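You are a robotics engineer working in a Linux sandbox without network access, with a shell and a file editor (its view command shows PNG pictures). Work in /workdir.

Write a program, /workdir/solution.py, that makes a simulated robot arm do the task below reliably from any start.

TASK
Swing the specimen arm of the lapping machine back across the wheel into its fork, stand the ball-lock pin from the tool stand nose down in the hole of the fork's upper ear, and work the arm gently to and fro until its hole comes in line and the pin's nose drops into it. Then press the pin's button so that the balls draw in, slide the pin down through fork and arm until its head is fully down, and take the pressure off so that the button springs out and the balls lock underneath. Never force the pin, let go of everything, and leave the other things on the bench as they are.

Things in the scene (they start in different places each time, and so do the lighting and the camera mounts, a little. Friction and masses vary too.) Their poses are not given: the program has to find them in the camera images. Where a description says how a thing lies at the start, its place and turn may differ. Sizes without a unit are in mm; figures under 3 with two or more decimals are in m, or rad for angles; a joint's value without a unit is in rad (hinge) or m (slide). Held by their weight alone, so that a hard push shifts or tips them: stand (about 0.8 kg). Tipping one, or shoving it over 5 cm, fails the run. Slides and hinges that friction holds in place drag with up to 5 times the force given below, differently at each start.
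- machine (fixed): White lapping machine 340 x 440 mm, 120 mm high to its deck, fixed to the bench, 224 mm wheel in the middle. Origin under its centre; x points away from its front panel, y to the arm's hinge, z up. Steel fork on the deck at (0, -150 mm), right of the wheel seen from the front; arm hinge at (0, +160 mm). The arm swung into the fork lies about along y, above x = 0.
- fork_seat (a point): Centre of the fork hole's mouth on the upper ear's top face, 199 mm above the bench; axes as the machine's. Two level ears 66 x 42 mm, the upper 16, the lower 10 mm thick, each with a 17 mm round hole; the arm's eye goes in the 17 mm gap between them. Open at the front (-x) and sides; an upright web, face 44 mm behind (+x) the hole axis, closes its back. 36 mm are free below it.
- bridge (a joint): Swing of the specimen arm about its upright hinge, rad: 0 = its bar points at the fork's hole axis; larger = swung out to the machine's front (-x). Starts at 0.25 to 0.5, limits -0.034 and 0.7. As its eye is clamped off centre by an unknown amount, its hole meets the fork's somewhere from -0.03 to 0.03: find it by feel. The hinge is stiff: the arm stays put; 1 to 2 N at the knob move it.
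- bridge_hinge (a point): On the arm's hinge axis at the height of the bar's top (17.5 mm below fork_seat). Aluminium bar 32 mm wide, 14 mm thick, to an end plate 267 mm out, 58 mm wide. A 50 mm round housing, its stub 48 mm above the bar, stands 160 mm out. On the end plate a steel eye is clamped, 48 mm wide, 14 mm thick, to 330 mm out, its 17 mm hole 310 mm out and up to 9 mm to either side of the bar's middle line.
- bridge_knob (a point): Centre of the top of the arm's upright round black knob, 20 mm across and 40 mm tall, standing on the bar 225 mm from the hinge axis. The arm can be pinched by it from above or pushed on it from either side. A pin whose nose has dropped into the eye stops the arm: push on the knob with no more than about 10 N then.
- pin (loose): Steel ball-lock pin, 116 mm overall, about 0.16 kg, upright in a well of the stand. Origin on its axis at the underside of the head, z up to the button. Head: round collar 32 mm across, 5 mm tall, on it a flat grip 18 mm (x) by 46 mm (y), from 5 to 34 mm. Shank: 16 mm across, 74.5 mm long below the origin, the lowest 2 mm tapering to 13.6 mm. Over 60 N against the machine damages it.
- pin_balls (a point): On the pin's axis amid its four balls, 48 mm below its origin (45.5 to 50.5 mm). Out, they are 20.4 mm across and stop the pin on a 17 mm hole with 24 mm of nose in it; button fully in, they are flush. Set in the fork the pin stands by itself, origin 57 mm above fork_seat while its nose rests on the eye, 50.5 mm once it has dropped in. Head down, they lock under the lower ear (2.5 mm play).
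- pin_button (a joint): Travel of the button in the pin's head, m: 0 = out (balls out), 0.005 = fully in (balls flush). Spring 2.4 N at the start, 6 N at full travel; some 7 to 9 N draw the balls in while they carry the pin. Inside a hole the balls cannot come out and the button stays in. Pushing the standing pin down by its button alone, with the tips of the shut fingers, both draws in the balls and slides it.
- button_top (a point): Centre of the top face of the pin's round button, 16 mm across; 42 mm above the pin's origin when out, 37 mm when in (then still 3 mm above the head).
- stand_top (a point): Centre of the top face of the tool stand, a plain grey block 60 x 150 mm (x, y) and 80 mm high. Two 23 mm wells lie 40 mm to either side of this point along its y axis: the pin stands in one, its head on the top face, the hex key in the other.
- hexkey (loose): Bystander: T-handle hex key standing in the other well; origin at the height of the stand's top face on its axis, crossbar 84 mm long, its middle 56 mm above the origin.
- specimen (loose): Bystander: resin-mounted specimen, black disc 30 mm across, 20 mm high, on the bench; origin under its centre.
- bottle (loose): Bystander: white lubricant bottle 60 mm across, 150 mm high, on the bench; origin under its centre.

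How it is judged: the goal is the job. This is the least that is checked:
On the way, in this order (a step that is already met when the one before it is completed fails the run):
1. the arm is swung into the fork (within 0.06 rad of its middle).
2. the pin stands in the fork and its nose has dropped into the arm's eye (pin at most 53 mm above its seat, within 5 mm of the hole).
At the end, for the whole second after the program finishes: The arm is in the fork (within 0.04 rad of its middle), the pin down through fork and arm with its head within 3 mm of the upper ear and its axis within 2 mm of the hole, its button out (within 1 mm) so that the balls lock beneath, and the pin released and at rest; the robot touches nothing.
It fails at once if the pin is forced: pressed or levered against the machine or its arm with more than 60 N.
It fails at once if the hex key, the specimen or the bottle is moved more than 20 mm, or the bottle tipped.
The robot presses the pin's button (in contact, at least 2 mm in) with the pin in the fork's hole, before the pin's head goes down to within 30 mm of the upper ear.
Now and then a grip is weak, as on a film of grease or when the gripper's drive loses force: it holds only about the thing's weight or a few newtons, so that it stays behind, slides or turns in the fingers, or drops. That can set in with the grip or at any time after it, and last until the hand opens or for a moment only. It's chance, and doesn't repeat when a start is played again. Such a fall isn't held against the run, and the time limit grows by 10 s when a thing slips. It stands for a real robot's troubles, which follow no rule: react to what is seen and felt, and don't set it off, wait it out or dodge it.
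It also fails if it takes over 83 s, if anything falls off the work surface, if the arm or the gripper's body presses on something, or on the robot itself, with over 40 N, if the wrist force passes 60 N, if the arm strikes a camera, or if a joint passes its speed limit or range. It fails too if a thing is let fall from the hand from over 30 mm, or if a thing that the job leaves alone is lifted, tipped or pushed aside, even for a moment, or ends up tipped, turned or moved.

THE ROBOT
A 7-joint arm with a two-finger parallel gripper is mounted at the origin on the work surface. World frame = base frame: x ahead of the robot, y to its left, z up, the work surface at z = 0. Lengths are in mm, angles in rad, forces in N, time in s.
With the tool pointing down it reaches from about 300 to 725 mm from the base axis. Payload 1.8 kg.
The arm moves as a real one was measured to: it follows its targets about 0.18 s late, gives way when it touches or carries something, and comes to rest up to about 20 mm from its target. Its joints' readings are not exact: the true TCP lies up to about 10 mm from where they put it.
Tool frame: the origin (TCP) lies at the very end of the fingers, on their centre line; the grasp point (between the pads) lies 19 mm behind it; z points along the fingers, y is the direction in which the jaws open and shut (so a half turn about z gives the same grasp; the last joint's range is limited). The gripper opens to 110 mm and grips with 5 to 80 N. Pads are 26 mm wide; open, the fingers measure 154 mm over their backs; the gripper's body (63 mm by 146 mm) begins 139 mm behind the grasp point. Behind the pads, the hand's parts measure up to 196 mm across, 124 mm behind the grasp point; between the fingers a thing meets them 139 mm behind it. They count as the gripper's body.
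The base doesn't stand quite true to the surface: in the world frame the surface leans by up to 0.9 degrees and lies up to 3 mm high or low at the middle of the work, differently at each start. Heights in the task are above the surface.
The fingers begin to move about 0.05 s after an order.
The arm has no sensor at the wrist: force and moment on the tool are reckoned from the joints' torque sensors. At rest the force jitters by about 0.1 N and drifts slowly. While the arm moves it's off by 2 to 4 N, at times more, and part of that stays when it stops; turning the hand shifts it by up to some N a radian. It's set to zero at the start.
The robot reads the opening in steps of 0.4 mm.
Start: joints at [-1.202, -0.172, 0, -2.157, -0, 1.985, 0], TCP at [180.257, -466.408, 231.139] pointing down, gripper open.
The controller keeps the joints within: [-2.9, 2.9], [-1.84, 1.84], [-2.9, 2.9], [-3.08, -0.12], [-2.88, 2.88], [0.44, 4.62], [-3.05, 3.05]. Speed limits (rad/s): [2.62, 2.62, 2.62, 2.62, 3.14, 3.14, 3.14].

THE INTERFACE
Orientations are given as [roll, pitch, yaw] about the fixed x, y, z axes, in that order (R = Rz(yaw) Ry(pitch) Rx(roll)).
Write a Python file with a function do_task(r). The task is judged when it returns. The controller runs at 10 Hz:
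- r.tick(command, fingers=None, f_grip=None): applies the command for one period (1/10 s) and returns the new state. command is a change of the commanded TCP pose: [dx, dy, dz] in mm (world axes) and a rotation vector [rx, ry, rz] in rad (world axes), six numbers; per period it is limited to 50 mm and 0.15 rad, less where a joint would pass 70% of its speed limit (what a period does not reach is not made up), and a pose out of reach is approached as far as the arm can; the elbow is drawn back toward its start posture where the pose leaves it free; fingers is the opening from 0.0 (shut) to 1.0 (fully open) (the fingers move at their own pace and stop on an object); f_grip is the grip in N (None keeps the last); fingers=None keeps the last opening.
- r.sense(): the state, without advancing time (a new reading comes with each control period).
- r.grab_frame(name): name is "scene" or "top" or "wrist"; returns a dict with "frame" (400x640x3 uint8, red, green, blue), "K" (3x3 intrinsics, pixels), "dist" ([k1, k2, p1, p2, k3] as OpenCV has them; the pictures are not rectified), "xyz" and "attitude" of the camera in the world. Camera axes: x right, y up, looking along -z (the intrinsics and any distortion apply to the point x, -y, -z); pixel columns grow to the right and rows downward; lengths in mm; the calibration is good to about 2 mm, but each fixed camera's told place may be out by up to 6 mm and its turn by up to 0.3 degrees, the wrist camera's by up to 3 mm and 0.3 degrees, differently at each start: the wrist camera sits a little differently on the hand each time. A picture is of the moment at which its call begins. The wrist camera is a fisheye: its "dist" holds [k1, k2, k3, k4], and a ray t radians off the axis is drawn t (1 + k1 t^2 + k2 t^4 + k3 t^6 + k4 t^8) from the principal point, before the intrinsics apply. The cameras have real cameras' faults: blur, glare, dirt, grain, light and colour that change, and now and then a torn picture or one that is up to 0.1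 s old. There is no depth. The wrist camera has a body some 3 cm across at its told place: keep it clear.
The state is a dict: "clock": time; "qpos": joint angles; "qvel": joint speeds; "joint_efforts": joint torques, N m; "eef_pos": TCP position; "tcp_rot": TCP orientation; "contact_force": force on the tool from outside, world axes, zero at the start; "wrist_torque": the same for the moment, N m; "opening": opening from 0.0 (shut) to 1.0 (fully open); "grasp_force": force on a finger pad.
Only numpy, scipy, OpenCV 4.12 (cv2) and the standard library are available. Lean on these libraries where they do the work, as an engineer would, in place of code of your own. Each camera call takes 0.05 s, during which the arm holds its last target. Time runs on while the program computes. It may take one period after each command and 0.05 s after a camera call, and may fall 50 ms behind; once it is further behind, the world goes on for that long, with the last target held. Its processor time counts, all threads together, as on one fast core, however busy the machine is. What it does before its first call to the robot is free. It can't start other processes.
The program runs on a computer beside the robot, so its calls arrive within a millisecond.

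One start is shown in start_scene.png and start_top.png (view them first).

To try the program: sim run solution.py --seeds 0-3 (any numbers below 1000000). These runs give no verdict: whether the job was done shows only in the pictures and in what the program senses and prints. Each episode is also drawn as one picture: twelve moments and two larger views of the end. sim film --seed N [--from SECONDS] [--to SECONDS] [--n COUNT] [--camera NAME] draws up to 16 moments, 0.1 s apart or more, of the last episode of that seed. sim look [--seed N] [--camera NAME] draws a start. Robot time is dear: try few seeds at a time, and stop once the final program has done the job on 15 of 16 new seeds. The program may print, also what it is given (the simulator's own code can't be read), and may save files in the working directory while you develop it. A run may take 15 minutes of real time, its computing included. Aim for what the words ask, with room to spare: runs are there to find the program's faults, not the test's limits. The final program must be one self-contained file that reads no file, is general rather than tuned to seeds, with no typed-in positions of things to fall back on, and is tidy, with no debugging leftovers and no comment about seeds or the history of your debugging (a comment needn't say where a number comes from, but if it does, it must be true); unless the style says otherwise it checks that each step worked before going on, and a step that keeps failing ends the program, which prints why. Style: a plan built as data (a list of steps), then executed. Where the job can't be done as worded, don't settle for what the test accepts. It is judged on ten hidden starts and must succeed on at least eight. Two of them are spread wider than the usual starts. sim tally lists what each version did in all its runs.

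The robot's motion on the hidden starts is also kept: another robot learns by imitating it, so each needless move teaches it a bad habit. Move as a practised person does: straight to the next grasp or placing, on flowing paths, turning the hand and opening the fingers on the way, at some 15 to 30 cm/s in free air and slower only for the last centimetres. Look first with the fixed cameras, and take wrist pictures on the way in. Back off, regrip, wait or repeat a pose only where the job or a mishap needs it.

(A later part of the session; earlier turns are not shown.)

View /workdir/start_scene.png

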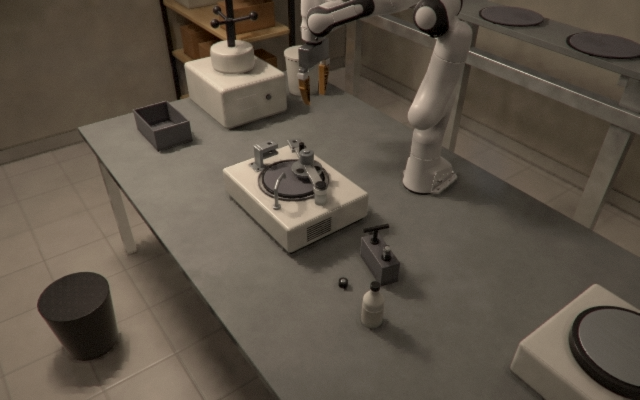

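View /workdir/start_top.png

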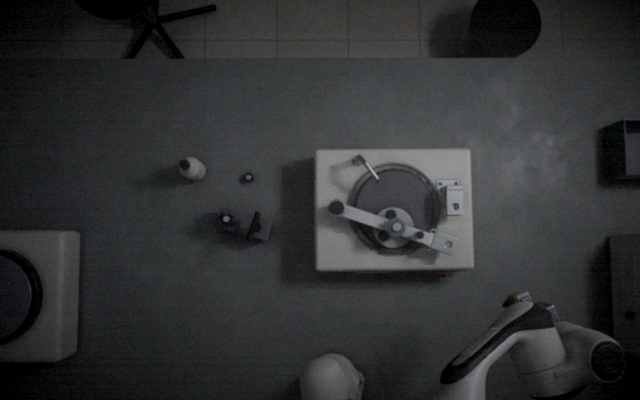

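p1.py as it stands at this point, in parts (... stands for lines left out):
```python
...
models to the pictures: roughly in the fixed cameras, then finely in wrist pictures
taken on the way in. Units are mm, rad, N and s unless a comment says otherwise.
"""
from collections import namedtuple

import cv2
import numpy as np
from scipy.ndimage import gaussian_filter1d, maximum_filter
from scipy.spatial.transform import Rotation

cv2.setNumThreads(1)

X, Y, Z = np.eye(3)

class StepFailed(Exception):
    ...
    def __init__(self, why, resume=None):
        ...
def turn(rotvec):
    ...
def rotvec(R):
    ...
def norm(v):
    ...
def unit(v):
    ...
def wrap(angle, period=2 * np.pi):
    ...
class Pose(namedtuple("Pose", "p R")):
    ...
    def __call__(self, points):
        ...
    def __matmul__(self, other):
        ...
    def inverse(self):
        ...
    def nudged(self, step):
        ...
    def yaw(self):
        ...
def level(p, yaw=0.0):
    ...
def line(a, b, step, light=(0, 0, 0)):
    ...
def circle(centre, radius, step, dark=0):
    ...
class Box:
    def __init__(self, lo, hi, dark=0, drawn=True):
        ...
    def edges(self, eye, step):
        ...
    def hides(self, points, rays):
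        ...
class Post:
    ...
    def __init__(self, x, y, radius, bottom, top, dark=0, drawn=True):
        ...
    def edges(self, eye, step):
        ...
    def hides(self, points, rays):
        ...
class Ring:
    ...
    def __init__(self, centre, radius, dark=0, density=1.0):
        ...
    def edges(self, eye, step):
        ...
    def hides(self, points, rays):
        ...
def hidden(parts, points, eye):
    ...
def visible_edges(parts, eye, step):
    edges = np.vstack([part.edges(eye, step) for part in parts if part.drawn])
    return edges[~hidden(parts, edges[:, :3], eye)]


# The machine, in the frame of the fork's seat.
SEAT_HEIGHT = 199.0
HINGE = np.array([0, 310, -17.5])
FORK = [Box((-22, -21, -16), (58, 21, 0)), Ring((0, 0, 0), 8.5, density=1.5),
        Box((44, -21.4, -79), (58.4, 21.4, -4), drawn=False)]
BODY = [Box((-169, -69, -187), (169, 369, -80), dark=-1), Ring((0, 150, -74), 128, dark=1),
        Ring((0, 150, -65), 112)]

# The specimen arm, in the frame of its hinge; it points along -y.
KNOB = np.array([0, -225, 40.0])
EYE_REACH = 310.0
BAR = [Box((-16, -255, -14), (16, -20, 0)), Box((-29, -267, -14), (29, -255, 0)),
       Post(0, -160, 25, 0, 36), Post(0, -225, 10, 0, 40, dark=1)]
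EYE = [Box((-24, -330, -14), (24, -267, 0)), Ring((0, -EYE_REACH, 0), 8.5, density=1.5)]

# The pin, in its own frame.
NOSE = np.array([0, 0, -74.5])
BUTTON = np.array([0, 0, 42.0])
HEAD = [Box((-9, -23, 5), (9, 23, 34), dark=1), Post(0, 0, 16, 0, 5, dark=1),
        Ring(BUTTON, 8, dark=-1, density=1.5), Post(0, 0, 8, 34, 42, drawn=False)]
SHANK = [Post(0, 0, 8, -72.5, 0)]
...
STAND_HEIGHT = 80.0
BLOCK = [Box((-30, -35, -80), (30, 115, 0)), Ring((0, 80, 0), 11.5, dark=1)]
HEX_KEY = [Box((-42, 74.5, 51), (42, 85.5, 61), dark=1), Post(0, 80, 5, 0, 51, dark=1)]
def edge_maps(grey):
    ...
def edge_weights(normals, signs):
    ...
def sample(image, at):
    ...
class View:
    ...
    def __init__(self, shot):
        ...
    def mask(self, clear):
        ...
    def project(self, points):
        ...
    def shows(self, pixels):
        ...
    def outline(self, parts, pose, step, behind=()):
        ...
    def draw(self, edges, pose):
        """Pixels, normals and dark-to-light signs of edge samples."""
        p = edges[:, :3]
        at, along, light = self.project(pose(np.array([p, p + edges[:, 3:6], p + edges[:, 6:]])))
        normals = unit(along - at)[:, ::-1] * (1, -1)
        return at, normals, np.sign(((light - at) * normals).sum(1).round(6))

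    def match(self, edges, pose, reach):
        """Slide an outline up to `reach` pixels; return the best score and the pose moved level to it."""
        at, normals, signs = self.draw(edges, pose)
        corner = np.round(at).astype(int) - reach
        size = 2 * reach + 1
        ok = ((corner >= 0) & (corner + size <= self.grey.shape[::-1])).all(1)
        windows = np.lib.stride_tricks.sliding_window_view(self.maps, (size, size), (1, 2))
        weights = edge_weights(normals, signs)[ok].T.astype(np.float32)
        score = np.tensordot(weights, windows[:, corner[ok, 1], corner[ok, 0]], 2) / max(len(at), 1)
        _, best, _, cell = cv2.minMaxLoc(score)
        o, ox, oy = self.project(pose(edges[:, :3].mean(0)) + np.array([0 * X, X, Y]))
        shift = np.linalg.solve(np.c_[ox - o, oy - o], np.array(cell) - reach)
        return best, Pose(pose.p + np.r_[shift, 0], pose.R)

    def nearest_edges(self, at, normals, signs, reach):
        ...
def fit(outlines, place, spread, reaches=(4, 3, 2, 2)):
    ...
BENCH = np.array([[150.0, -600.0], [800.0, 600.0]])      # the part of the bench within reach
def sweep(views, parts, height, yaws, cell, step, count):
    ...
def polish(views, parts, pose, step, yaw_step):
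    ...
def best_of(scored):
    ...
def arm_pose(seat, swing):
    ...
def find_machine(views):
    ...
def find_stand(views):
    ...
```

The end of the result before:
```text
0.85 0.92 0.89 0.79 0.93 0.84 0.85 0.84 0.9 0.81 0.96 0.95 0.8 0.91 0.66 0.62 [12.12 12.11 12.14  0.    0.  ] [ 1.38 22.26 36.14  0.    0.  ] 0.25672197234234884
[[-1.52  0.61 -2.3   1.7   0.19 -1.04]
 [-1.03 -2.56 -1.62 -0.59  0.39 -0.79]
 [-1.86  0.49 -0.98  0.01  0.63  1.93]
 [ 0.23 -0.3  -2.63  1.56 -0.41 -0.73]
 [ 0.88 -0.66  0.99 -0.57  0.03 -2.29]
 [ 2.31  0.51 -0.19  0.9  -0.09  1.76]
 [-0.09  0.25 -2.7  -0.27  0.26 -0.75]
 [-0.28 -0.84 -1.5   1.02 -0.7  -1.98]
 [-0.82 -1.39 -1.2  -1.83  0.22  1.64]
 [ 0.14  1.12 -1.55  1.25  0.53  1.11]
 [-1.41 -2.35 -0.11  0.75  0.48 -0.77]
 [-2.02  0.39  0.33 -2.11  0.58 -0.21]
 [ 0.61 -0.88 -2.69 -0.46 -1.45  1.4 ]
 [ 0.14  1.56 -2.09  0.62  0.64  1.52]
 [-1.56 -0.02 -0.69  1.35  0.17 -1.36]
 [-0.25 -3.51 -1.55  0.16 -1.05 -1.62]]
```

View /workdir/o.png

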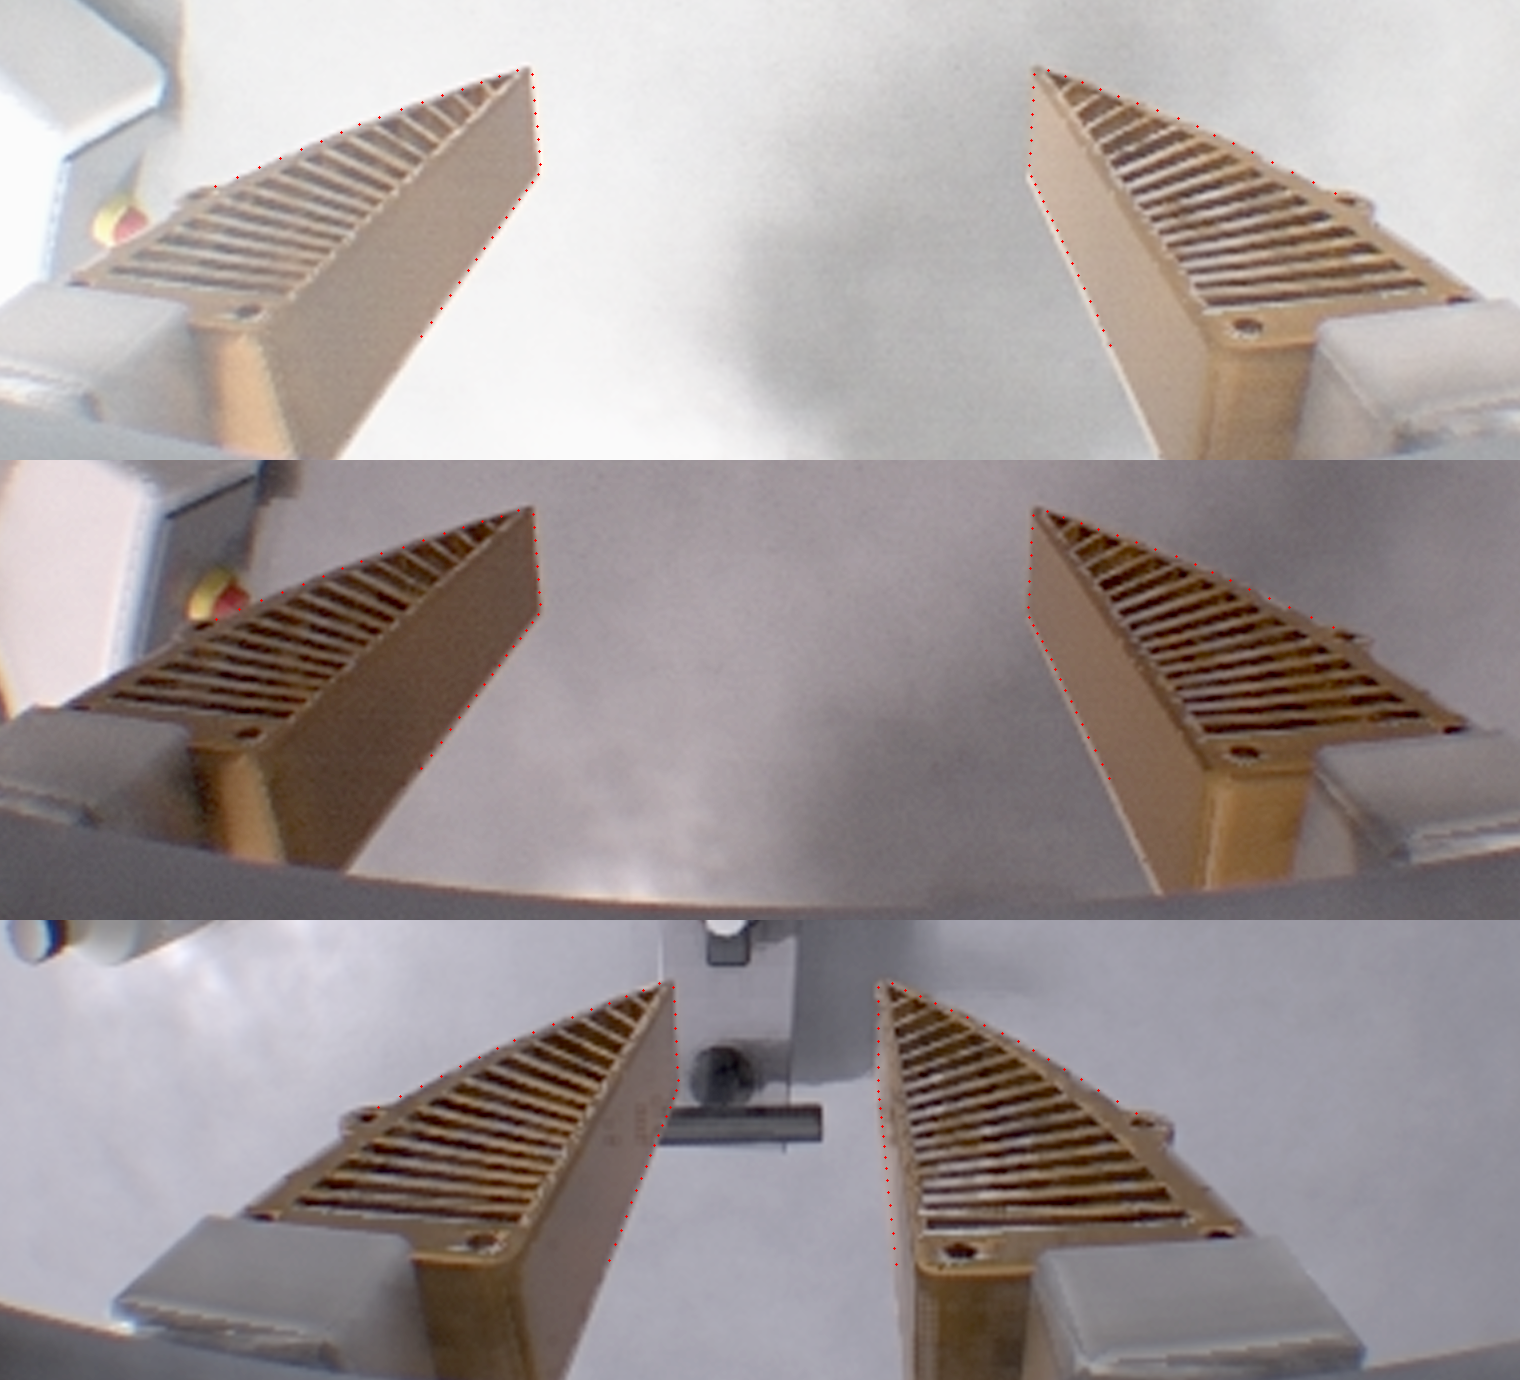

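```bash
cd /workdir; python3 - <<'E'
s=open('p1.py').read()
a=s.index("FORK = [");b=s.index("# The specimen arm, in")
s=s[:a]+'''FORK = [Box((-22, -21, -16), (56, 21, 0)), Ring((0, 0, 0), 9.2, density=1.5),
        Box((-22, -21, -43), (44, 21, -33)), Box((44, -21.4, -79), (56.4, 21.4, -4), drawn=False)]
BODY = [Box((-170, -70, -187), (170, 370, -84), dark=-1), Ring((0, 150, -79), 130, dark=1),
        Ring((0, 150, -65), 103, dark=-1)]

'''+s[b:]
s=s.replace("Post(0, -160, 25, 0, 36), Post(0, -225, 10, 0, 40, dark=1)]","Post(0, -160, 25, 0, 36), Ring((0, -160, 48), 11), Post(0, -225, 10, 0, 40, dark=1),\n       Ring((22, -261, 0), 4.3, dark=1), Ring((-22, -261, 0), 4.3, dark=1)]").replace("-EYE_REACH, 0), 8.5","-EYE_REACH, 0), 9.2").replace(", maximum_filter","")
open('p1.py','w').write(s)
E
cat > p2.py <<'E'


# ---------------------------------------------------------------- finding things in the wrist camera

FULL_OPENING = 110.0


def tool_pose(state):
    return Pose(np.array(state["eef_pos"], float), Rotation.from_euler("xyz", state["tcp_rot"]).as_matrix())


class WristCamera:
    """The wrist camera, its place on the hand corrected by where it sees the fingers."""
    FINGER_OUTLINE = np.array([(-12.2, 0.3, -80), (-12.2, 0.3, 0), (12.2, 0.3, 0), (12.2, 1.7, 0),
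                               (12.2, 22.6, -40), (12.2, 36.5, -80)])
    FINGER_HULLS = (((13.5, -0.7, 1), (13.5, 3, 1), (14, 25, -40), (15, 42, -80), (15, -1, -125), (15, 50, -125)),
                    ((18, -1, -118), (18, 60, -118), (22, -1, -160), (22, 70, -160)))

    def __init__(self, r):
        self.r = r
        self.mount = None

    def calibrate(self):
        state = self.r.sense()
        view = View(self.r.grab_frame("wrist"))
        self.mount = view.pose = tool_pose(state).inverse() @ view.pose
        corners = self.FINGER_OUTLINE + Y * state["opening"] * FULL_OPENING / 2
        edges = np.vstack([line(a * (1, side, 1), b * (1, side, 1), 3)
                           for side in (-1, 1) for a, b in zip(corners, corners[1:])])
        x, (support,) = fit([(view, edges, 1)], lambda x: [level((0, 0, 0)).nudged(x)],
                            [1.7] * 3 + [0.003] * 3, (7, 5, 3, 2))
        if support > 0.6:
            self.mount = level((0, 0, 0)).nudged(x).inverse() @ view.pose
        return support > 0.6

    def look(self, state):
        """A picture with the gripper and the dark corners masked out."""
        view, tool = View(self.r.grab_frame("wrist")), tool_pose(state)
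        view.pose = tool @ self.mount
        clear = np.zeros(view.grey.shape, np.float32)
        cv2.circle(clear, tuple(int(c) for c in view.K[:2, 2]), 310, 1, -1)
        clear[305:] = 0
        half = state["opening"] * FULL_OPENING / 2
        for hull in self.FINGER_HULLS:
            for side in (-1, 1):
                corners = [(sx * x, side * (y + half), z) for x, y, z in hull for sx in (-1, 1)]
                cv2.fillConvexPoly(clear, cv2.convexHull(np.round(view.project(tool(corners))).astype(np.int32)), 0)
        view.mask(clear)
        return view


class Machine(namedtuple("Machine", "seat swing eye_offset")):
    """Pose of the fork's seat, the arm's swing, and how far its eye is clamped off centre."""

    @property
    def arm(self):
        return arm_pose(self.seat, self.swing)

    @property
    def eye(self):
        return self.arm @ level(self.eye_offset * X)

    @property
    def in_line(self):
        """The swing at which the holes meet."""
        return self.eye_offset / EYE_REACH


def see_machine(view, guess, reach, behind=()):
    """Refine a Machine that is up to `reach` pixels out; None if the picture doesn't bear it out."""
    covers = [(BAR, guess.arm), (EYE, guess.eye), *behind]
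    fork = view.outline(FORK, guess.seat, 2, covers)
    body = view.outline(BODY, guess.seat, 10, [(FORK, guess.seat), *covers])
    bar = view.outline(BAR, guess.arm, 3, behind)
    eye = view.outline(EYE, guess.eye, 2, [(FORK, guess.seat), *behind])
    guess = guess._replace(seat=view.match(np.vstack([fork, body])[::2], guess.seat, reach)[1])
    if reach > 8:
        for name, edges, pose, tries in (("swing", bar, "arm", guess.swing + np.arange(-0.06, 0.061, 0.008)),
                                         ("eye_offset", eye, "eye", np.arange(-9, 9.1, 1.5))):
            options = [guess._replace(**{name: value}) for value in tries]
            guess = max(options, key=lambda m: view.score(edges, getattr(m, pose)))

    def machine(x):
        return Machine(guess.seat.nudged(x), guess.swing + x[6], guess.eye_offset + x[7])

    def place(x):
        m = machine(x)
        return m.seat, m.seat, m.arm, m.eye

    eye_in_sight = guess.swing > 0.12
    x, support = fit([(view, fork, 1), (view, body, 0.3), (view, bar, 0.5), (view, eye, 1)], place,
                     [3, 3, 4, 0.006, 0.006, 0.02, 0.02, 2 if eye_in_sight else 0.2])
    return machine(x) if support[0] > 0.3 else None


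def see_stand(view, well, pin, reach):
    """Refine the poses of the well and of the pin in it; None if the picture doesn't bear them out."""
    shift = view.match(view.outline(BLOCK + HEX_KEY + HEAD, well, 4), well, reach)[1].p - well.p
    well, pin = Pose(well.p + shift, well.R), Pose(pin.p + shift, pin.R)
    if reach > 8:
        turned = [well @ level((0, 0, 0), yaw) for yaw in np.arange(-1.4, 1.5, 0.2)]
        pin = best_of(view.match(view.outline(HEAD[:1], at, 3), at, 3) for at in turned)[1]
    in_well = well.inverse() @ pin

    def place(x):
        at = well.nudged(x)
        return at, at @ level((in_well.p[0] + x[6], in_well.p[1] + x[7], 0), in_well.yaw + x[8])

    x, support = fit([(view, view.outline(BLOCK, well, 3, [(HEAD, pin), (HEX_KEY, well)]), 1),
                      (view, view.outline(HEAD, pin, 2), 1)], place, [3, 3, 4, 0.004, 0.004, 0.05, 1.5, 1.5, 0.1])
    return place(x) if support[1] > 0.35 else None


def see_pin(view, pin, spread, reach, behind=()):
    """Refine the pin's pose; `spread` is for shifts and turns about the middle of its head."""
    middle = level(22 * Z)
    edges = view.outline(HEAD + SHANK, pin, 1.5, behind)
    if reach:
        pin = view.match(edges, pin, reach)[1]

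    def place(x):
        return [(pin @ middle).nudged(x) @ middle.inverse()]

    x, (support,) = fit([(view, edges, 1)], place, spread, (3, 2, 2))
    return support, place(x)[0]


# ---------------------------------------------------------------- moving

PERIOD = 0.1
CRUISE = 280.0


class Hand:
    """Makes the soft, sticky arm follow a reference pose to within about a millimetre.

    The command leads the reference by what a model of the joints' servos says that
    damping, inertia and friction will take, plus feedback. The model is in SI units.
    """
    LINKS = ((0, 0.333, 0), (0, 0, -1), (0, 0.316, 1), (0.0825, 0, 1),
             (-0.0825, 0.384, -1), (0, 0, 1), (0.088, 0, 1))          # a, d, twist in quarter turns
    FLANGE = np.array([0, 0, -241.3])                                # in the tool frame, mm
    STIFFNESS = np.repeat([400, 15], 3), np.diag([40, 30, 50, 25, 35, 25, 10])
    DAMPING = np.repeat([28, 1.5], 3), np.diag([3.9, 4.6, 3.9, 3.9, 2.3, 1.5, 0.8])
    INERTIA = np.repeat([6, 0], 3), np.diag([0.5, 0.5, 0.4, 0.3, 0.1, 0.1, 0.06])
    FRICTION = np.array([0.46, 1.0, 0.65, 0.97, 0.65, 0.76, 0.4])
    SAG = 1.4

    def __init__(self, r):
        self.r = r
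        self.state = r.sense()
        self.command = self.pose
        self.tip = np.zeros(3)            # the point to keep on track, in the tool frame
        self.payload = 0.0
        self.fingers = self.grip = None
        self.trim = np.zeros(7)
        self.relax()

    @property
    def pose(self):
        return tool_pose(self.state)

    @property
    def force(self):
        return np.array(self.state["contact_force"], float)

    @property
    def opening(self):
        return self.state["opening"] * FULL_OPENING

    def set_fingers(self, width, grip=None):
        self.fingers, self.grip = width / FULL_OPENING, grip

    def relax(self):
        """Stop pushing: take the present pose as the reference."""
        self.ref = self.expected = self.pose
        self.sliding, self.joint_speed = np.zeros(7), np.zeros(7)
        self.error, self.last_error = np.zeros(6), np.zeros(6)

    def jacobians(self, *points):
        frame, axes, origins = level((0, 0, 0)), [], []
        for (a, d, twist), q in zip(self.LINKS, self.state["qpos"]):
            frame = frame @ Pose(a * X, turn(twist * np.pi / 2 * X)) @ level(d * Z, q)
            axes.append(frame.R[:, 2])
            origins.append(frame.p)
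        return [np.hstack([np.cross(axes, p / 1000 - origins), axes]).T for p in self.pose(points)]

    def step(self, ref=None, give=None, lead=0.0, dt=PERIOD):
        """Follow `ref` for a period. Along `give` the arm stays a spring, wound up by `lead` more."""
        ref = ref or self.ref
        J, flange, tip = self.jacobians(np.zeros(3), self.FLANGE, self.tip)
        K, D, M = (flange.T * at_flange @ flange + at_joints
                   for at_flange, at_joints in (self.STIFFNESS, self.DAMPING, self.INERTIA))
        inverse = np.linalg.pinv(J, 0.01)
        speed = inverse @ np.r_[(ref.p - self.ref.p) / 1000, rotvec(ref.R @ self.ref.R.T)] / dt
        acceleration, self.joint_speed = (speed - self.joint_speed) / dt, speed
        elbow = (np.eye(7) - inverse @ J) @ self.state["qvel"]
        speed = speed + elbow * (norm(elbow) > 0.005)

        error, spring = self.error.copy(), np.zeros(7)
        if give is not None:
            lag = error[:3] @ give
            error[:3] -= lag * give
            yielding = np.linalg.solve(K, tip[:3].T @ give)
            spring = (lag + lead / 1000) * yielding / (give @ tip[:3] @ yielding) - lag * inverse[:, :3] @ give
        ahead, self.last_error = error + 1.4 * (error - self.last_error), error
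        twist = ahead[3:] * max(0, 1 - 0.006 / (norm(ahead[3:]) + 1e-9))
        miss = 0.5 * np.linalg.pinv(tip, 0.01)[:, 3:] @ twist
        miss[:4] += np.linalg.pinv(tip[:3, :4], 0.05) @ ahead[:3]
        miss = (miss - miss.clip(-0.0002, 0.0002)).clip(-0.03, 0.03)
        self.sliding = (self.sliding + speed / 0.003 + miss / 0.001).clip(-1, 1)
        self.trim = (self.trim + 0.14 * miss / (1 + (norm(ref.p - self.ref.p) / dt / 35) ** 2)).clip(-0.04, 0.04)

        torque = D @ speed + M @ acceleration + self.FRICTION * self.sliding
        torque += self.SAG * flange[2] + self.payload * J[2]
        offset = J @ (np.linalg.solve(K, torque) + self.trim + 0.28 * miss + spring)
        shift = ref.p + 1000 * offset[:3] - self.command.p
        spin = rotvec(turn(offset[3:]) @ ref.R @ self.command.R.T)
        shift, spin = shift / max(1, norm(shift) / 49), spin / max(1, norm(spin) / 0.145)
        self.state = self.r.tick(np.r_[shift, spin], self.fingers, self.grip)
        self.command = Pose(self.command.p + shift, turn(spin) @ self.command.R)

        self.expected = between(self.expected, between(self.ref, ref, 0.32), 1 - 0.22 ** (dt / PERIOD))
        self.ref, pose = ref, self.pose
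        self.error = np.r_[(self.expected(self.tip) - pose(self.tip)) / 1000, rotvec(self.expected.R @ pose.R.T)]

    def work_fingers(self, width, grip=None):
        """Open or shut the fingers on the spot, giving way along the jaws, until they stop."""
        self.set_fingers(width, grip)
        for i in range(12):
            before = self.opening
            self.step(give=self.ref.R[:, 1])
            if abs(self.opening - width) < 3 or i > 1 and abs(self.opening - before) < 0.5:
                break
        self.relax()

    def travel(self, goal, height, rise, drop, looks=(), look=None, watch=None, creep=35.0):
        """Go to goal() in one arch, easing to `creep` at its end.

        look() is called at each distance in `looks` before the end and may change the
        goal; watch(distance gone) is called every period.
        """
        start, end = self.ref, goal()
        points = arch(start.p, end.p, height, rise, drop)
        along = np.r_[0, np.cumsum(np.linalg.norm(np.diff(points, axis=0), axis=1))]
        length = along[-1]
        span = max(length - rise - drop, 1)
        cruise = min(CRUISE, max(0.75 * span / (norm(rotvec(end.R @ start.R.T)) + 1e-6), 60))
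        times, gone = timetable(length, cruise, creep)
        looks, aim, t, dt = list(looks), end, 0.0, PERIOD
        while t < times[-1] or norm(aim.p - goal().p) > 1:
            t += dt
            s = np.interp(t, times, gone)
            aim = between(aim, goal(), 0.55)
            share = smoothstep((s - rise) / span)
            p = np.array([np.interp(s, along, c) for c in points.T]) + share * (aim.p - end.p)
            self.step(Pose(p, between(start, aim, share).R), dt=dt)
            dt = PERIOD
            if watch:
                watch(s)
            if looks and length - s <= looks[0]:
                looks.pop(0)
                look()
                dt += 0.05


def between(a, b, share):
    return Pose(a.p + share * (b.p - a.p), turn(share * rotvec(b.R @ a.R.T)) @ a.R)


def smoothstep(u):
    u = np.clip(u, 0, 1)
    return u * u * (3 - 2 * u)


def arch(a, b, height, rise, drop):
    """A path straight up by `rise`, curving over at `height`, and straight down by `drop`."""
    across = (b - a) * (1, 1, 0)
    height = max(height, a[2] + rise, b[2] + drop)
    u = np.linspace(0, 1, 20)[:, None]
    halves = []
    for foot, straight, way in ((a, rise, unit(across)), (b, drop, -unit(across))):
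        knee = foot + straight * Z
        corner = np.r_[foot[:2], height]
        top = corner + way * min(norm(across) / 2, 60 + 0.6 * (height - knee[2]))
        halves.append(np.vstack([foot, (1 - u) ** 2 * knee + 2 * u * (1 - u) * corner + u * u * top]))
    return np.vstack([halves[0], halves[1][::-1]])


def timetable(length, cruise, creep):
    """Times and distances gone of a move that speeds up, cruises and eases down to `creep`."""
    gone = [0.0] * 8
    while gone[-1] < length:
        speed = min(cruise, 6.0 * (len(gone) - 7), creep + 2.4 * (length - gone[-1]))
        gone.append(min(length, gone[-1] + 0.01 * speed))
    gone = gaussian_filter1d(np.r_[gone, [length] * 8], 6, mode="nearest")
    gone[-1] = length
    return 0.01 * np.arange(len(gone)), gone


def pointing_down(yaw, tilt=0.0, lean=0.0):
    """Tool orientation; `tilt` swings the wrist to the camera's side, `lean` to the tool's +y side."""
    return turn(yaw * Z) @ turn(tilt * Y) @ turn((np.pi + lean) * X)
E
cat > p3.py <<'E'


# ---------------------------------------------------------------- the job

GRASP_TILT = 0.25         # lets the wrist camera see the nose past the pin's head
GRASP_HEIGHT = 13.0       # of the fingertips above the pin's origin
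PIN_WEIGHT = 1.6
DROPPED = 53.7            # height of the pin's origin midway between resting on the eye and in it


class Job:
    """The steps of the plan and what they know of the scene."""

    def __init__(self, r):
        self.r = r
        self.hand = Hand(r)
        self.camera = WristCamera(r)
        self.machine = self.well = self.pin = None
        self.held = None                  # the pin's pose in the tool frame
        self.sightings = []               # what the wrist camera has seen on the present approach
        self.nose_in_eye = False

    # ---- looking

    def view(self):
        return self.camera.look(self.hand.state)

    def look_at_machine(self, behind=(), view=None):
        seen = see_machine(view or self.view(), self.machine, 8 if self.sightings else 18, behind)
        if seen:
            self.machine = seen
            self.sightings.append(seen)
        return seen

    def look_at_stand(self):
        seen = see_stand(self.view(), self.well, self.pin, 8 if self.sightings else 18)
        if seen:
            self.well, self.pin = seen
            self.sightings.append(seen)

    def look_at_nose_and_fork(self):
        view, tool = self.view(), self.hand.pose
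        support, pin = see_pin(view, tool @ self.held, [0.7, 1.5, 0.5, 0.02, 0.006, 0.01], 0)
        if support > 0.4:
            self.held = tool.inverse() @ pin
        if self.look_at_machine([(HEAD + SHANK, pin)], view):
            place = np.median([seen.seat.p for seen in self.sightings[-3:]], axis=0)
            self.machine = self.machine._replace(seat=Pose(place, self.machine.seat.R))

    def look_at_standing_pin(self):
        support, pin = see_pin(self.view(), self.pin, [2, 2, 1, 0.02, 0.02, 0.1], 6, [(FORK, self.machine.seat)])
        if support > 0.4:
            self.pin = pin

    # ---- poses

    def stretch(self, near, far):
        """0 with the fork up to `near` from the base, 1 from `far` on, where the wrist must lean in."""
        return smoothstep((norm(self.machine.seat.p[:2]) - near) / (far - near))

    def knob_grasp(self, swing=None):
        arm = arm_pose(self.machine.seat, self.machine.swing if swing is None else swing)
        return Pose(arm(KNOB - 22 * Z), pointing_down(arm.yaw - np.pi / 2, lean=0.14 * self.stretch(640, 750)))

    def knob_angle(self):
        """The swing that the fingers' place stands for."""
        x, y, _ = self.machine.seat.inverse()(self.hand.pose(-11 * Z)) - HINGE
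        return np.arctan2(-x, -y)

    # ---- moves shared by steps

    def pinch_knob(self):
        self.hand.work_fingers(0, 25)
        if not 15 < self.hand.opening < 25:
            self.hand.work_fingers(48)
            raise StepFailed("the knob is not between the fingers")

    def move_knob(self, change, cruise, limit, lead=0.0):
        """Swing the pinched knob by `change`; False if it pushed back with more than `limit`."""
        hand, radius = self.hand, -KNOB[1]
        start, hinge, rest = hand.ref, self.machine.seat(HINGE), hand.force
        up, target = self.machine.seat.R[:, 2], self.knob_angle() + change
        times, gone = timetable(abs(change) * radius, cruise, 6)
        for t in np.arange(PERIOD, times[-1] + 3, PERIOD):
            R = turn(-np.sign(change) * np.interp(t, times, gone) / radius * up)
            p = hinge + R @ (start.p - hinge)
            way = unit(np.cross(p - hinge, up)) * np.sign(change)
            lag = 1000 * hand.error[:3] @ way
            lead += 0.25 * lag + 0.3 * np.clip(lag, -1, 1)
            hand.step(Pose(p, R @ start.R), give=way, lead=lead)
            if (rest - hand.force) @ way > limit:
                return False
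            if (target - self.knob_angle()) * np.sign(change) * radius < 0.25:
                return True
        return False

    def ease_off(self):
        self.hand.relax()
        self.hand.step()
        self.hand.step()

    def feed_down(self, place, floor, speed, limit):
        """Lower the hand over place() until it is stopped with force `limit`; False if it gets to `floor`."""
        hand = self.hand
        rest, pace = hand.force[2], 0.0
        for _ in range(60):
            before, pace = hand.pose.p[2], min(speed, pace + 15)
            aim = between(hand.ref, place(), 0.5)
            hand.step(Pose(np.r_[aim.p[:2], hand.ref.p[2] - pace * PERIOD], aim.R), give=-Z)
            force, moved = hand.force[2] - rest, before - hand.pose.p[2]
            if force > limit and moved < 0.5 or force > limit + 8:
                return True
            if hand.pose.p[2] < floor:
                break
        return False

    # ---- steps

    def survey(self):
        views = [View(self.r.grab_frame(name)) for name in ("top", "scene")]
        if not self.camera.calibrate():
            self.camera.calibrate()
        score, seat, swing = find_machine(views)
        if score < 0.3:
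            raise StepFailed("the machine is not to be seen")
        self.machine = Machine(seat, swing, 0.0)
        score, self.well = find_stand(views)
        if score < 0.3:
            raise StepFailed("the stand with the pin is not to be seen")
        self.pin = self.well

    def take_knob(self):
        self.sightings = []
        self.hand.set_fingers(48)
        self.hand.travel(self.knob_grasp, self.machine.seat.p[2] + 72, 0, 38, (130, 75, 40), self.look_at_machine)
        self.pinch_knob()
        self.look_at_machine()
        if not self.sightings:
            self.hand.work_fingers(48)
            raise StepFailed("the wrist camera does not find the fork")

    def swing_arm_in(self):
        for _ in range(4):
            self.move_knob(self.machine.in_line - self.machine.swing, 130, 16)
            self.ease_off()
            if not (self.look_at_machine() or self.look_at_machine()):
                self.machine = self.machine._replace(swing=self.knob_angle())
            if abs(self.machine.swing - self.machine.in_line) * EYE_REACH < 0.8:
                break
        if abs(self.machine.swing) > 0.05:
            raise StepFailed("the arm does not go into the fork")
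        self.hand.work_fingers(42)

    def take_pin(self):
        hand = self.hand

        def grasp(flip):
            R = pointing_down(self.pin.yaw + flip, GRASP_TILT)
            return Pose(self.pin(22 * Z) + R[:, 2] * (22 - GRASP_HEIGHT), R)

        def last_joint(flip):
            wrist = grasp(flip)(-350 * Z)
            return wrap(np.arctan2(wrist[1], wrist[0]) - self.pin.yaw - flip - 1.3) + 1.3

        side = min((-np.pi / 2, np.pi / 2), key=lambda flip: abs(last_joint(flip) - 1.3))
        self.sightings = []
        hand.set_fingers(42)
        hand.travel(lambda: grasp(side), self.machine.seat.p[2] + 68, 30, 65, (170, 100, 60, 38), self.look_at_stand)
        hand.work_fingers(0, 50)
        if not 16 < hand.opening < 21:
            hand.work_fingers(42)
            raise StepFailed("the pin's head is not between the fingers")
        held = hand.pose.inverse() @ self.pin
        across = held.R[:, 0] * np.sign(held.R[1, 0])
        self.held = Pose(held.p * (1, 0, 1), turn(np.cross(across, Y)) @ held.R)

    def over_hole(self, height):
        """The tool pose that holds the pin upright with its nose `height` above the fork's hole."""
        seat = self.machine.seat.p
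        R = pointing_down(np.arctan2(seat[1], seat[0]) - 1.25 - 1.4 * self.stretch(540, 740), GRASP_TILT)
        R = turn(np.cross(R @ self.held.R[:, 2], Z)) @ R
        return Pose(seat + height * Z - R @ self.held(NOSE), R)

    def carry_pin(self):
        hand = self.hand

        def watch(gone):
            if hand.opening < 12:
                raise StepFailed("the pin has left the fingers")

        self.sightings = []
        hand.tip, hand.payload = self.held(NOSE), PIN_WEIGHT
        hand.travel(lambda: self.over_hole(6), self.over_hole(58).p[2], 88, 14, (110, 50, 25, 12, 4),
                    self.look_at_nose_and_fork, watch, creep=15)

    def stand_pin_in_fork(self):
        hand = self.hand
        for _ in range(10):
            if norm((hand.pose(self.held(NOSE)) - self.machine.seat.p)[:2]) < 0.8:
                break
            hand.step(self.over_hole(6))
        self.feed_down(lambda: self.over_hole(0), self.over_hole(-30).p[2], 25, 6)
        self.pin = hand.pose @ self.held
        height = self.pin.p[2] - self.machine.seat.p[2]
        print("height", height)
        self.ease_off()
        if height > 62:
            hand.travel(lambda: self.over_hole(6), 0, 0, 0, (3, 1), self.look_at_nose_and_fork)
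            raise StepFailed("the pin's nose does not enter the fork")
        self.nose_in_eye = height < DROPPED
        hand.tip, hand.payload = np.zeros(3), 0.0
        hand.work_fingers(40)

    def work_arm(self):
        if self.nose_in_eye:
            return

    def press_pin_home(self):
        hand = self.hand
        tilt = GRASP_TILT * self.stretch(630, 760)
        R = pointing_down(hand.ref.yaw, tilt)
        touch = 8 * tilt / GRASP_TILT * X         # a tilted fingertip touches towards its lower corner

        def on_button(height):
            return Pose(self.pin(BUTTON) + height * Z - R @ touch, R)

        def on_axis():
            home = self.machine.seat(37 * Z) - R @ touch
            return between(Pose(home, R), on_button(0), np.clip((hand.pose.p[2] - home[2] - 25) / 25, 0, 1))

        hand.travel(lambda: on_button(9), 0, 0, 0, (8,), self.look_at_standing_pin, creep=60)
        hand.work_fingers(0, 30)
        self.feed_down(on_axis, self.machine.seat.p[2] + 28, 45, 18)
        height = hand.pose(touch)[2] - self.machine.seat.p[2] - 37
        print("pressed", height)

    def let_go(self):
        hand = self.hand
        self.ease_off()
        above = Pose(hand.ref.p + 45 * Z, hand.ref.R)
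        hand.travel(lambda: above, 0, 0, 0, watch=lambda gone: gone > 15 and hand.set_fingers(42), creep=60)
        self.view()


Step = namedtuple("Step", "name action tries")

PLAN = [
    Step("survey", Job.survey, 3),
    Step("take the knob", Job.take_knob, 3),
    Step("swing the arm in", Job.swing_arm_in, 2),
    Step("take the pin", Job.take_pin, 1),
    Step("carry the pin", Job.carry_pin, 1),
    Step("stand the pin in the fork", Job.stand_pin_in_fork, 3),
    Step("work the arm", Job.work_arm, 3),
    Step("press the pin home", Job.press_pin_home, 3),
    Step("let go", Job.let_go, 2),
]


def do_task(r):
    job = Job(r)
    names = [step.name for step in PLAN]
    failures = dict.fromkeys(names, 0)
    index = 0
    while index < len(PLAN):
        step = PLAN[index]
        try:
            step.action(job)
            index += 1
        except StepFailed as failure:
            failures[step.name] += 1
            print(f"{step.name}: {failure}")
            if failures[step.name] >= step.tries:
                print(f"Giving up: '{step.name}' keeps failing.")
                return
            index = names.index(failure.resume or step.name)
    print("The pin is home and locked.")
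E
python3 - <<'E'
s=open('p1.py').read()
s=s.replace('''    def match(self, edges''','''    def score(self, edges, pose):
        """How well an outline lies on the picture's edges, up to one."""
        at, normals, signs = self.draw(edges, pose)
        return sum(sample(m, at[None])[0] @ w for m, w in zip(self.maps, edge_weights(normals, signs).T)) / len(at)

    def match(self, edges''')
open('solution.py','w').write(s+open('p2.py').read()+open('p3.py').read())
E
cat > devtail.py <<'E'

# ======== dev logging
import pickle as _pk, time as _tm, traceback as _tb
np.set_printoptions(precision=2,suppress=True,linewidth=200)
_LOG=dict(ticks=[],fits=[],frames=[],steps=[]);_J=[None]
_fit=fit
def fit(outlines,place,spread,*a):
    x,sup=_fit(outlines,place,spread,*a);P=place(x)
    import sys
    _LOG['fits'].append(dict(who=sys._getframe(1).f_code.co_name,frame=len(_LOG['frames'])-1,px=[v.project(p(e[:,:3])) for (v,e,w),p in zip(outlines,P)],sup=sup,x=x,P=[tuple(p) for p in P],cam=tuple(outlines[0][0].pose)))
    return x,sup
class _R:
    def __init__(s,r):s.r=r
    def sense(s):return s.r.sense()
    def tick(s,c,f=None,g=None):
        if 'HOOK' in globals():f,g=HOOK(_J[0],f,g)
        st=s.r.tick(c,f,g);h=_J[0].hand;_LOG['ticks'].append((st,h.ref.p,h.command.p+c[:3],h.error.copy(),_LOG['steps'][-1][0]));return st
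    def grab_frame(s,n):
        f=s.r.grab_frame(n);_LOG['frames'].append((n,f,_J[0].hand.state));return f
def _w(st):
    def act(job):
        _J[0]=job;_LOG['steps'].append((st.name,job.hand.state['clock']));return st.action(job)
    return st._replace(action=act)
PLAN=[_w(s) for s in PLAN]
_do=do_task
def do_task(r):
    try:_do(_R(r))
    except Exception:print(_tb.format_exc())
    finally:
        k='%.3f'%_LOG['frames'][0][1]['xyz'][0];print('KEY',k,' '.join('%s@%.1f'%(n.split()[0],t) for n,t in _LOG['steps']))
        _pk.dump(_LOG,open('d/r_%s.pkl'%k,'wb'))
E
cat > go.sh <<'E'
#!/bin/bash
# go.sh seeds [extra tail]
cat solution.py devtail.py $2 > dev.py
sim run dev.py --seeds $1 > last.txt 2>&1
python3 - <<'P'
import re,os
for l in open('last.txt'):
    m=re.match(r'seed (\d+):',l)
    if m:s=m[1]
    m=re.search(r'KEY (\S+)',l)
    if m and os.path.exists('d/r_%s.pkl'%m[1]):os.rename('d/r_%s.pkl'%m[1],'d/r%s.pkl'%s)
    if 'printed:' not in l:print(re.sub(r'peaks \(.*?\)','',l),end='')
P
E
chmod +x go.sh
cat > show.py <<'E'
import sys,pickle,numpy as np,cv2
from scipy.spatial.transform import Rotation as Rot
np.set_printoptions(precision=1,suppress=True,linewidth=220)
L=pickle.load(open('d/r%s.pkl'%sys.argv[2],'rb'));m=sys.argv[1];a=[float(x) for x in sys.argv[3:]] or [0,99]
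if m=='t':
    for s,ref,cmd,e,n in L['ticks'][::int(a[2]) if len(a)>2 else 1]:
        if a[0]<=s['clock']<=a[1]:print('%.2f'%s['clock'],n[:5],s['eef_pos'],'c',cmd-s['eef_pos'],'e',e[:3]*1000,'F',s['contact_force'],'%.1f %.0f'%(s['opening']*110,s['grasp_force']))
if m in'fi':
    ims=[]
    for i,(n,f,s) in enumerate(L['frames']):
        if n!='wrist' or not a[0]<=s['clock']<=a[1]:continue
        k=3;x,y=220,100;im=cv2.warpAffine(f['frame'][...,::-1],np.array([[k,0,-x*k],[0,k,-y*k]],float),(480,480),flags=cv2.INTER_CUBIC)
        for F in L['fits']:
            if F['frame']==i:
                p,R=F['P'][0];ex=''
                if F['who']=='see_machine':pe,Re=F['P'][3];ex='miss %.2f off %.2f'%(((pe+Re@[0,-310,0]-p)@R)[0],((pe-F['P'][2][0])@Re)[0])
                if F['who']=='see_stand':ex=str((F['P'][1][0]-p)@R)+' %.2f'%Rot.from_matrix(R.T@F['P'][1][1]).as_rotvec()[2]
                if F['who']=='see_pin':ex='nose in tool '+str(Rot.from_euler('xyz',s['tcp_rot']).inv().apply(p-74.5*R[:,2]-s['eef_pos']))
                if m=='f':print('%.2f'%s['clock'],F['who'],p,R[:2,2]*1000,(np.array(F['sup'])*100).astype(int),ex)
                for q in np.vstack(F['px']):cv2.circle(im,tuple(np.round((q-[x,y])*k).astype(int).tolist()),0,(0,255,0) if F['who']=='see_pin' else (0,0,255),-1)
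        cv2.putText(im,'%.1f'%s['clock'],(5,20),0,.7,(0,255,255),2);ims.append(im)
    ims+=[ims[0]*0]*(-len(ims)%4);cv2.imwrite('o.png',np.vstack([np.hstack(ims[i:i+4]) for i in range(0,len(ims),4)]))
E
./go.sh 3; python3 show.py f 3 1 99
```

View /workdir/o.png

```text
seed 3: ran (17.67 s, 0.57 s of it while the program computed)
  : {'wrist_N': 51.9, 'joint_speed': 0.94}
    swing the arm in: the arm does not go into the fork
    swing the arm in: the arm does not go into the fork
    Giving up: 'swing the arm in' keeps failing.
    KEY 363.333 survey@0.0 take@0.0 swing@3.7 swing@8.9
seed 3 drawn, picture: /workdir/pics/film_18_3.png
1 run
2.33 see_machine [ 500.2 -235.8  198.5] [-9.1 -5.9] [56 43 61 62] miss -85.02 off -1.13
2.58 see_machine [ 500.  -234.6  198.1] [-18.5  -3.5] [66 62 57 72] miss -85.17 off 0.08
2.83 see_machine [ 499.4 -233.3  198.7] [-23.2  -0.1] [83 58 56 74] miss -85.40 off 0.17
3.67 see_machine [ 498.6 -232.3  201.2] [-22.5   7.4] [80 35 49 72] miss -84.37 off -0.46
5.42 see_machine [ 499.9 -230.6  202.5] [-24.7   3.8] [68 23 14  5] miss -83.44 off -0.35
6.47 see_machine [ 498.8 -230.7  199.1] [-20.1   1.7] [85 51 13  3] miss -84.06 off -0.96
7.53 see_machine [ 498.8 -230.9  198.8] [-19.3   0.8] [81 53 18  6] miss -83.18 off -0.48
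8.88 see_machine [ 499.5 -230.8  198.8] [-22.4   0.7] [88 52 10  1] miss -80.89 off -0.37
11.12 see_machine [ 499.8 -230.4  198. ] [-27.5   6.3] [54 40  7  5] miss -82.55 off -0.46
13.68 see_machine [ 493.4 -220.4  196.7] [-27.7   5.8] [ 0 67  0  0] miss -82.55 off -0.46
13.68 see_machine [ 494.3 -221.8  197.7] [-27.6   6.2] [ 0 81  0  0] miss -82.55 off -0.46
14.78 see_machine [ 496.5 -233.2  200.4] [-22.8   9.2] [62 47  3  0] miss 247.81 off -0.46
16.32 see_machine [ 497.4 -234.2  199.4] [-17.2   3.9] [70 49  2 13] miss 246.68 off -0.47
```

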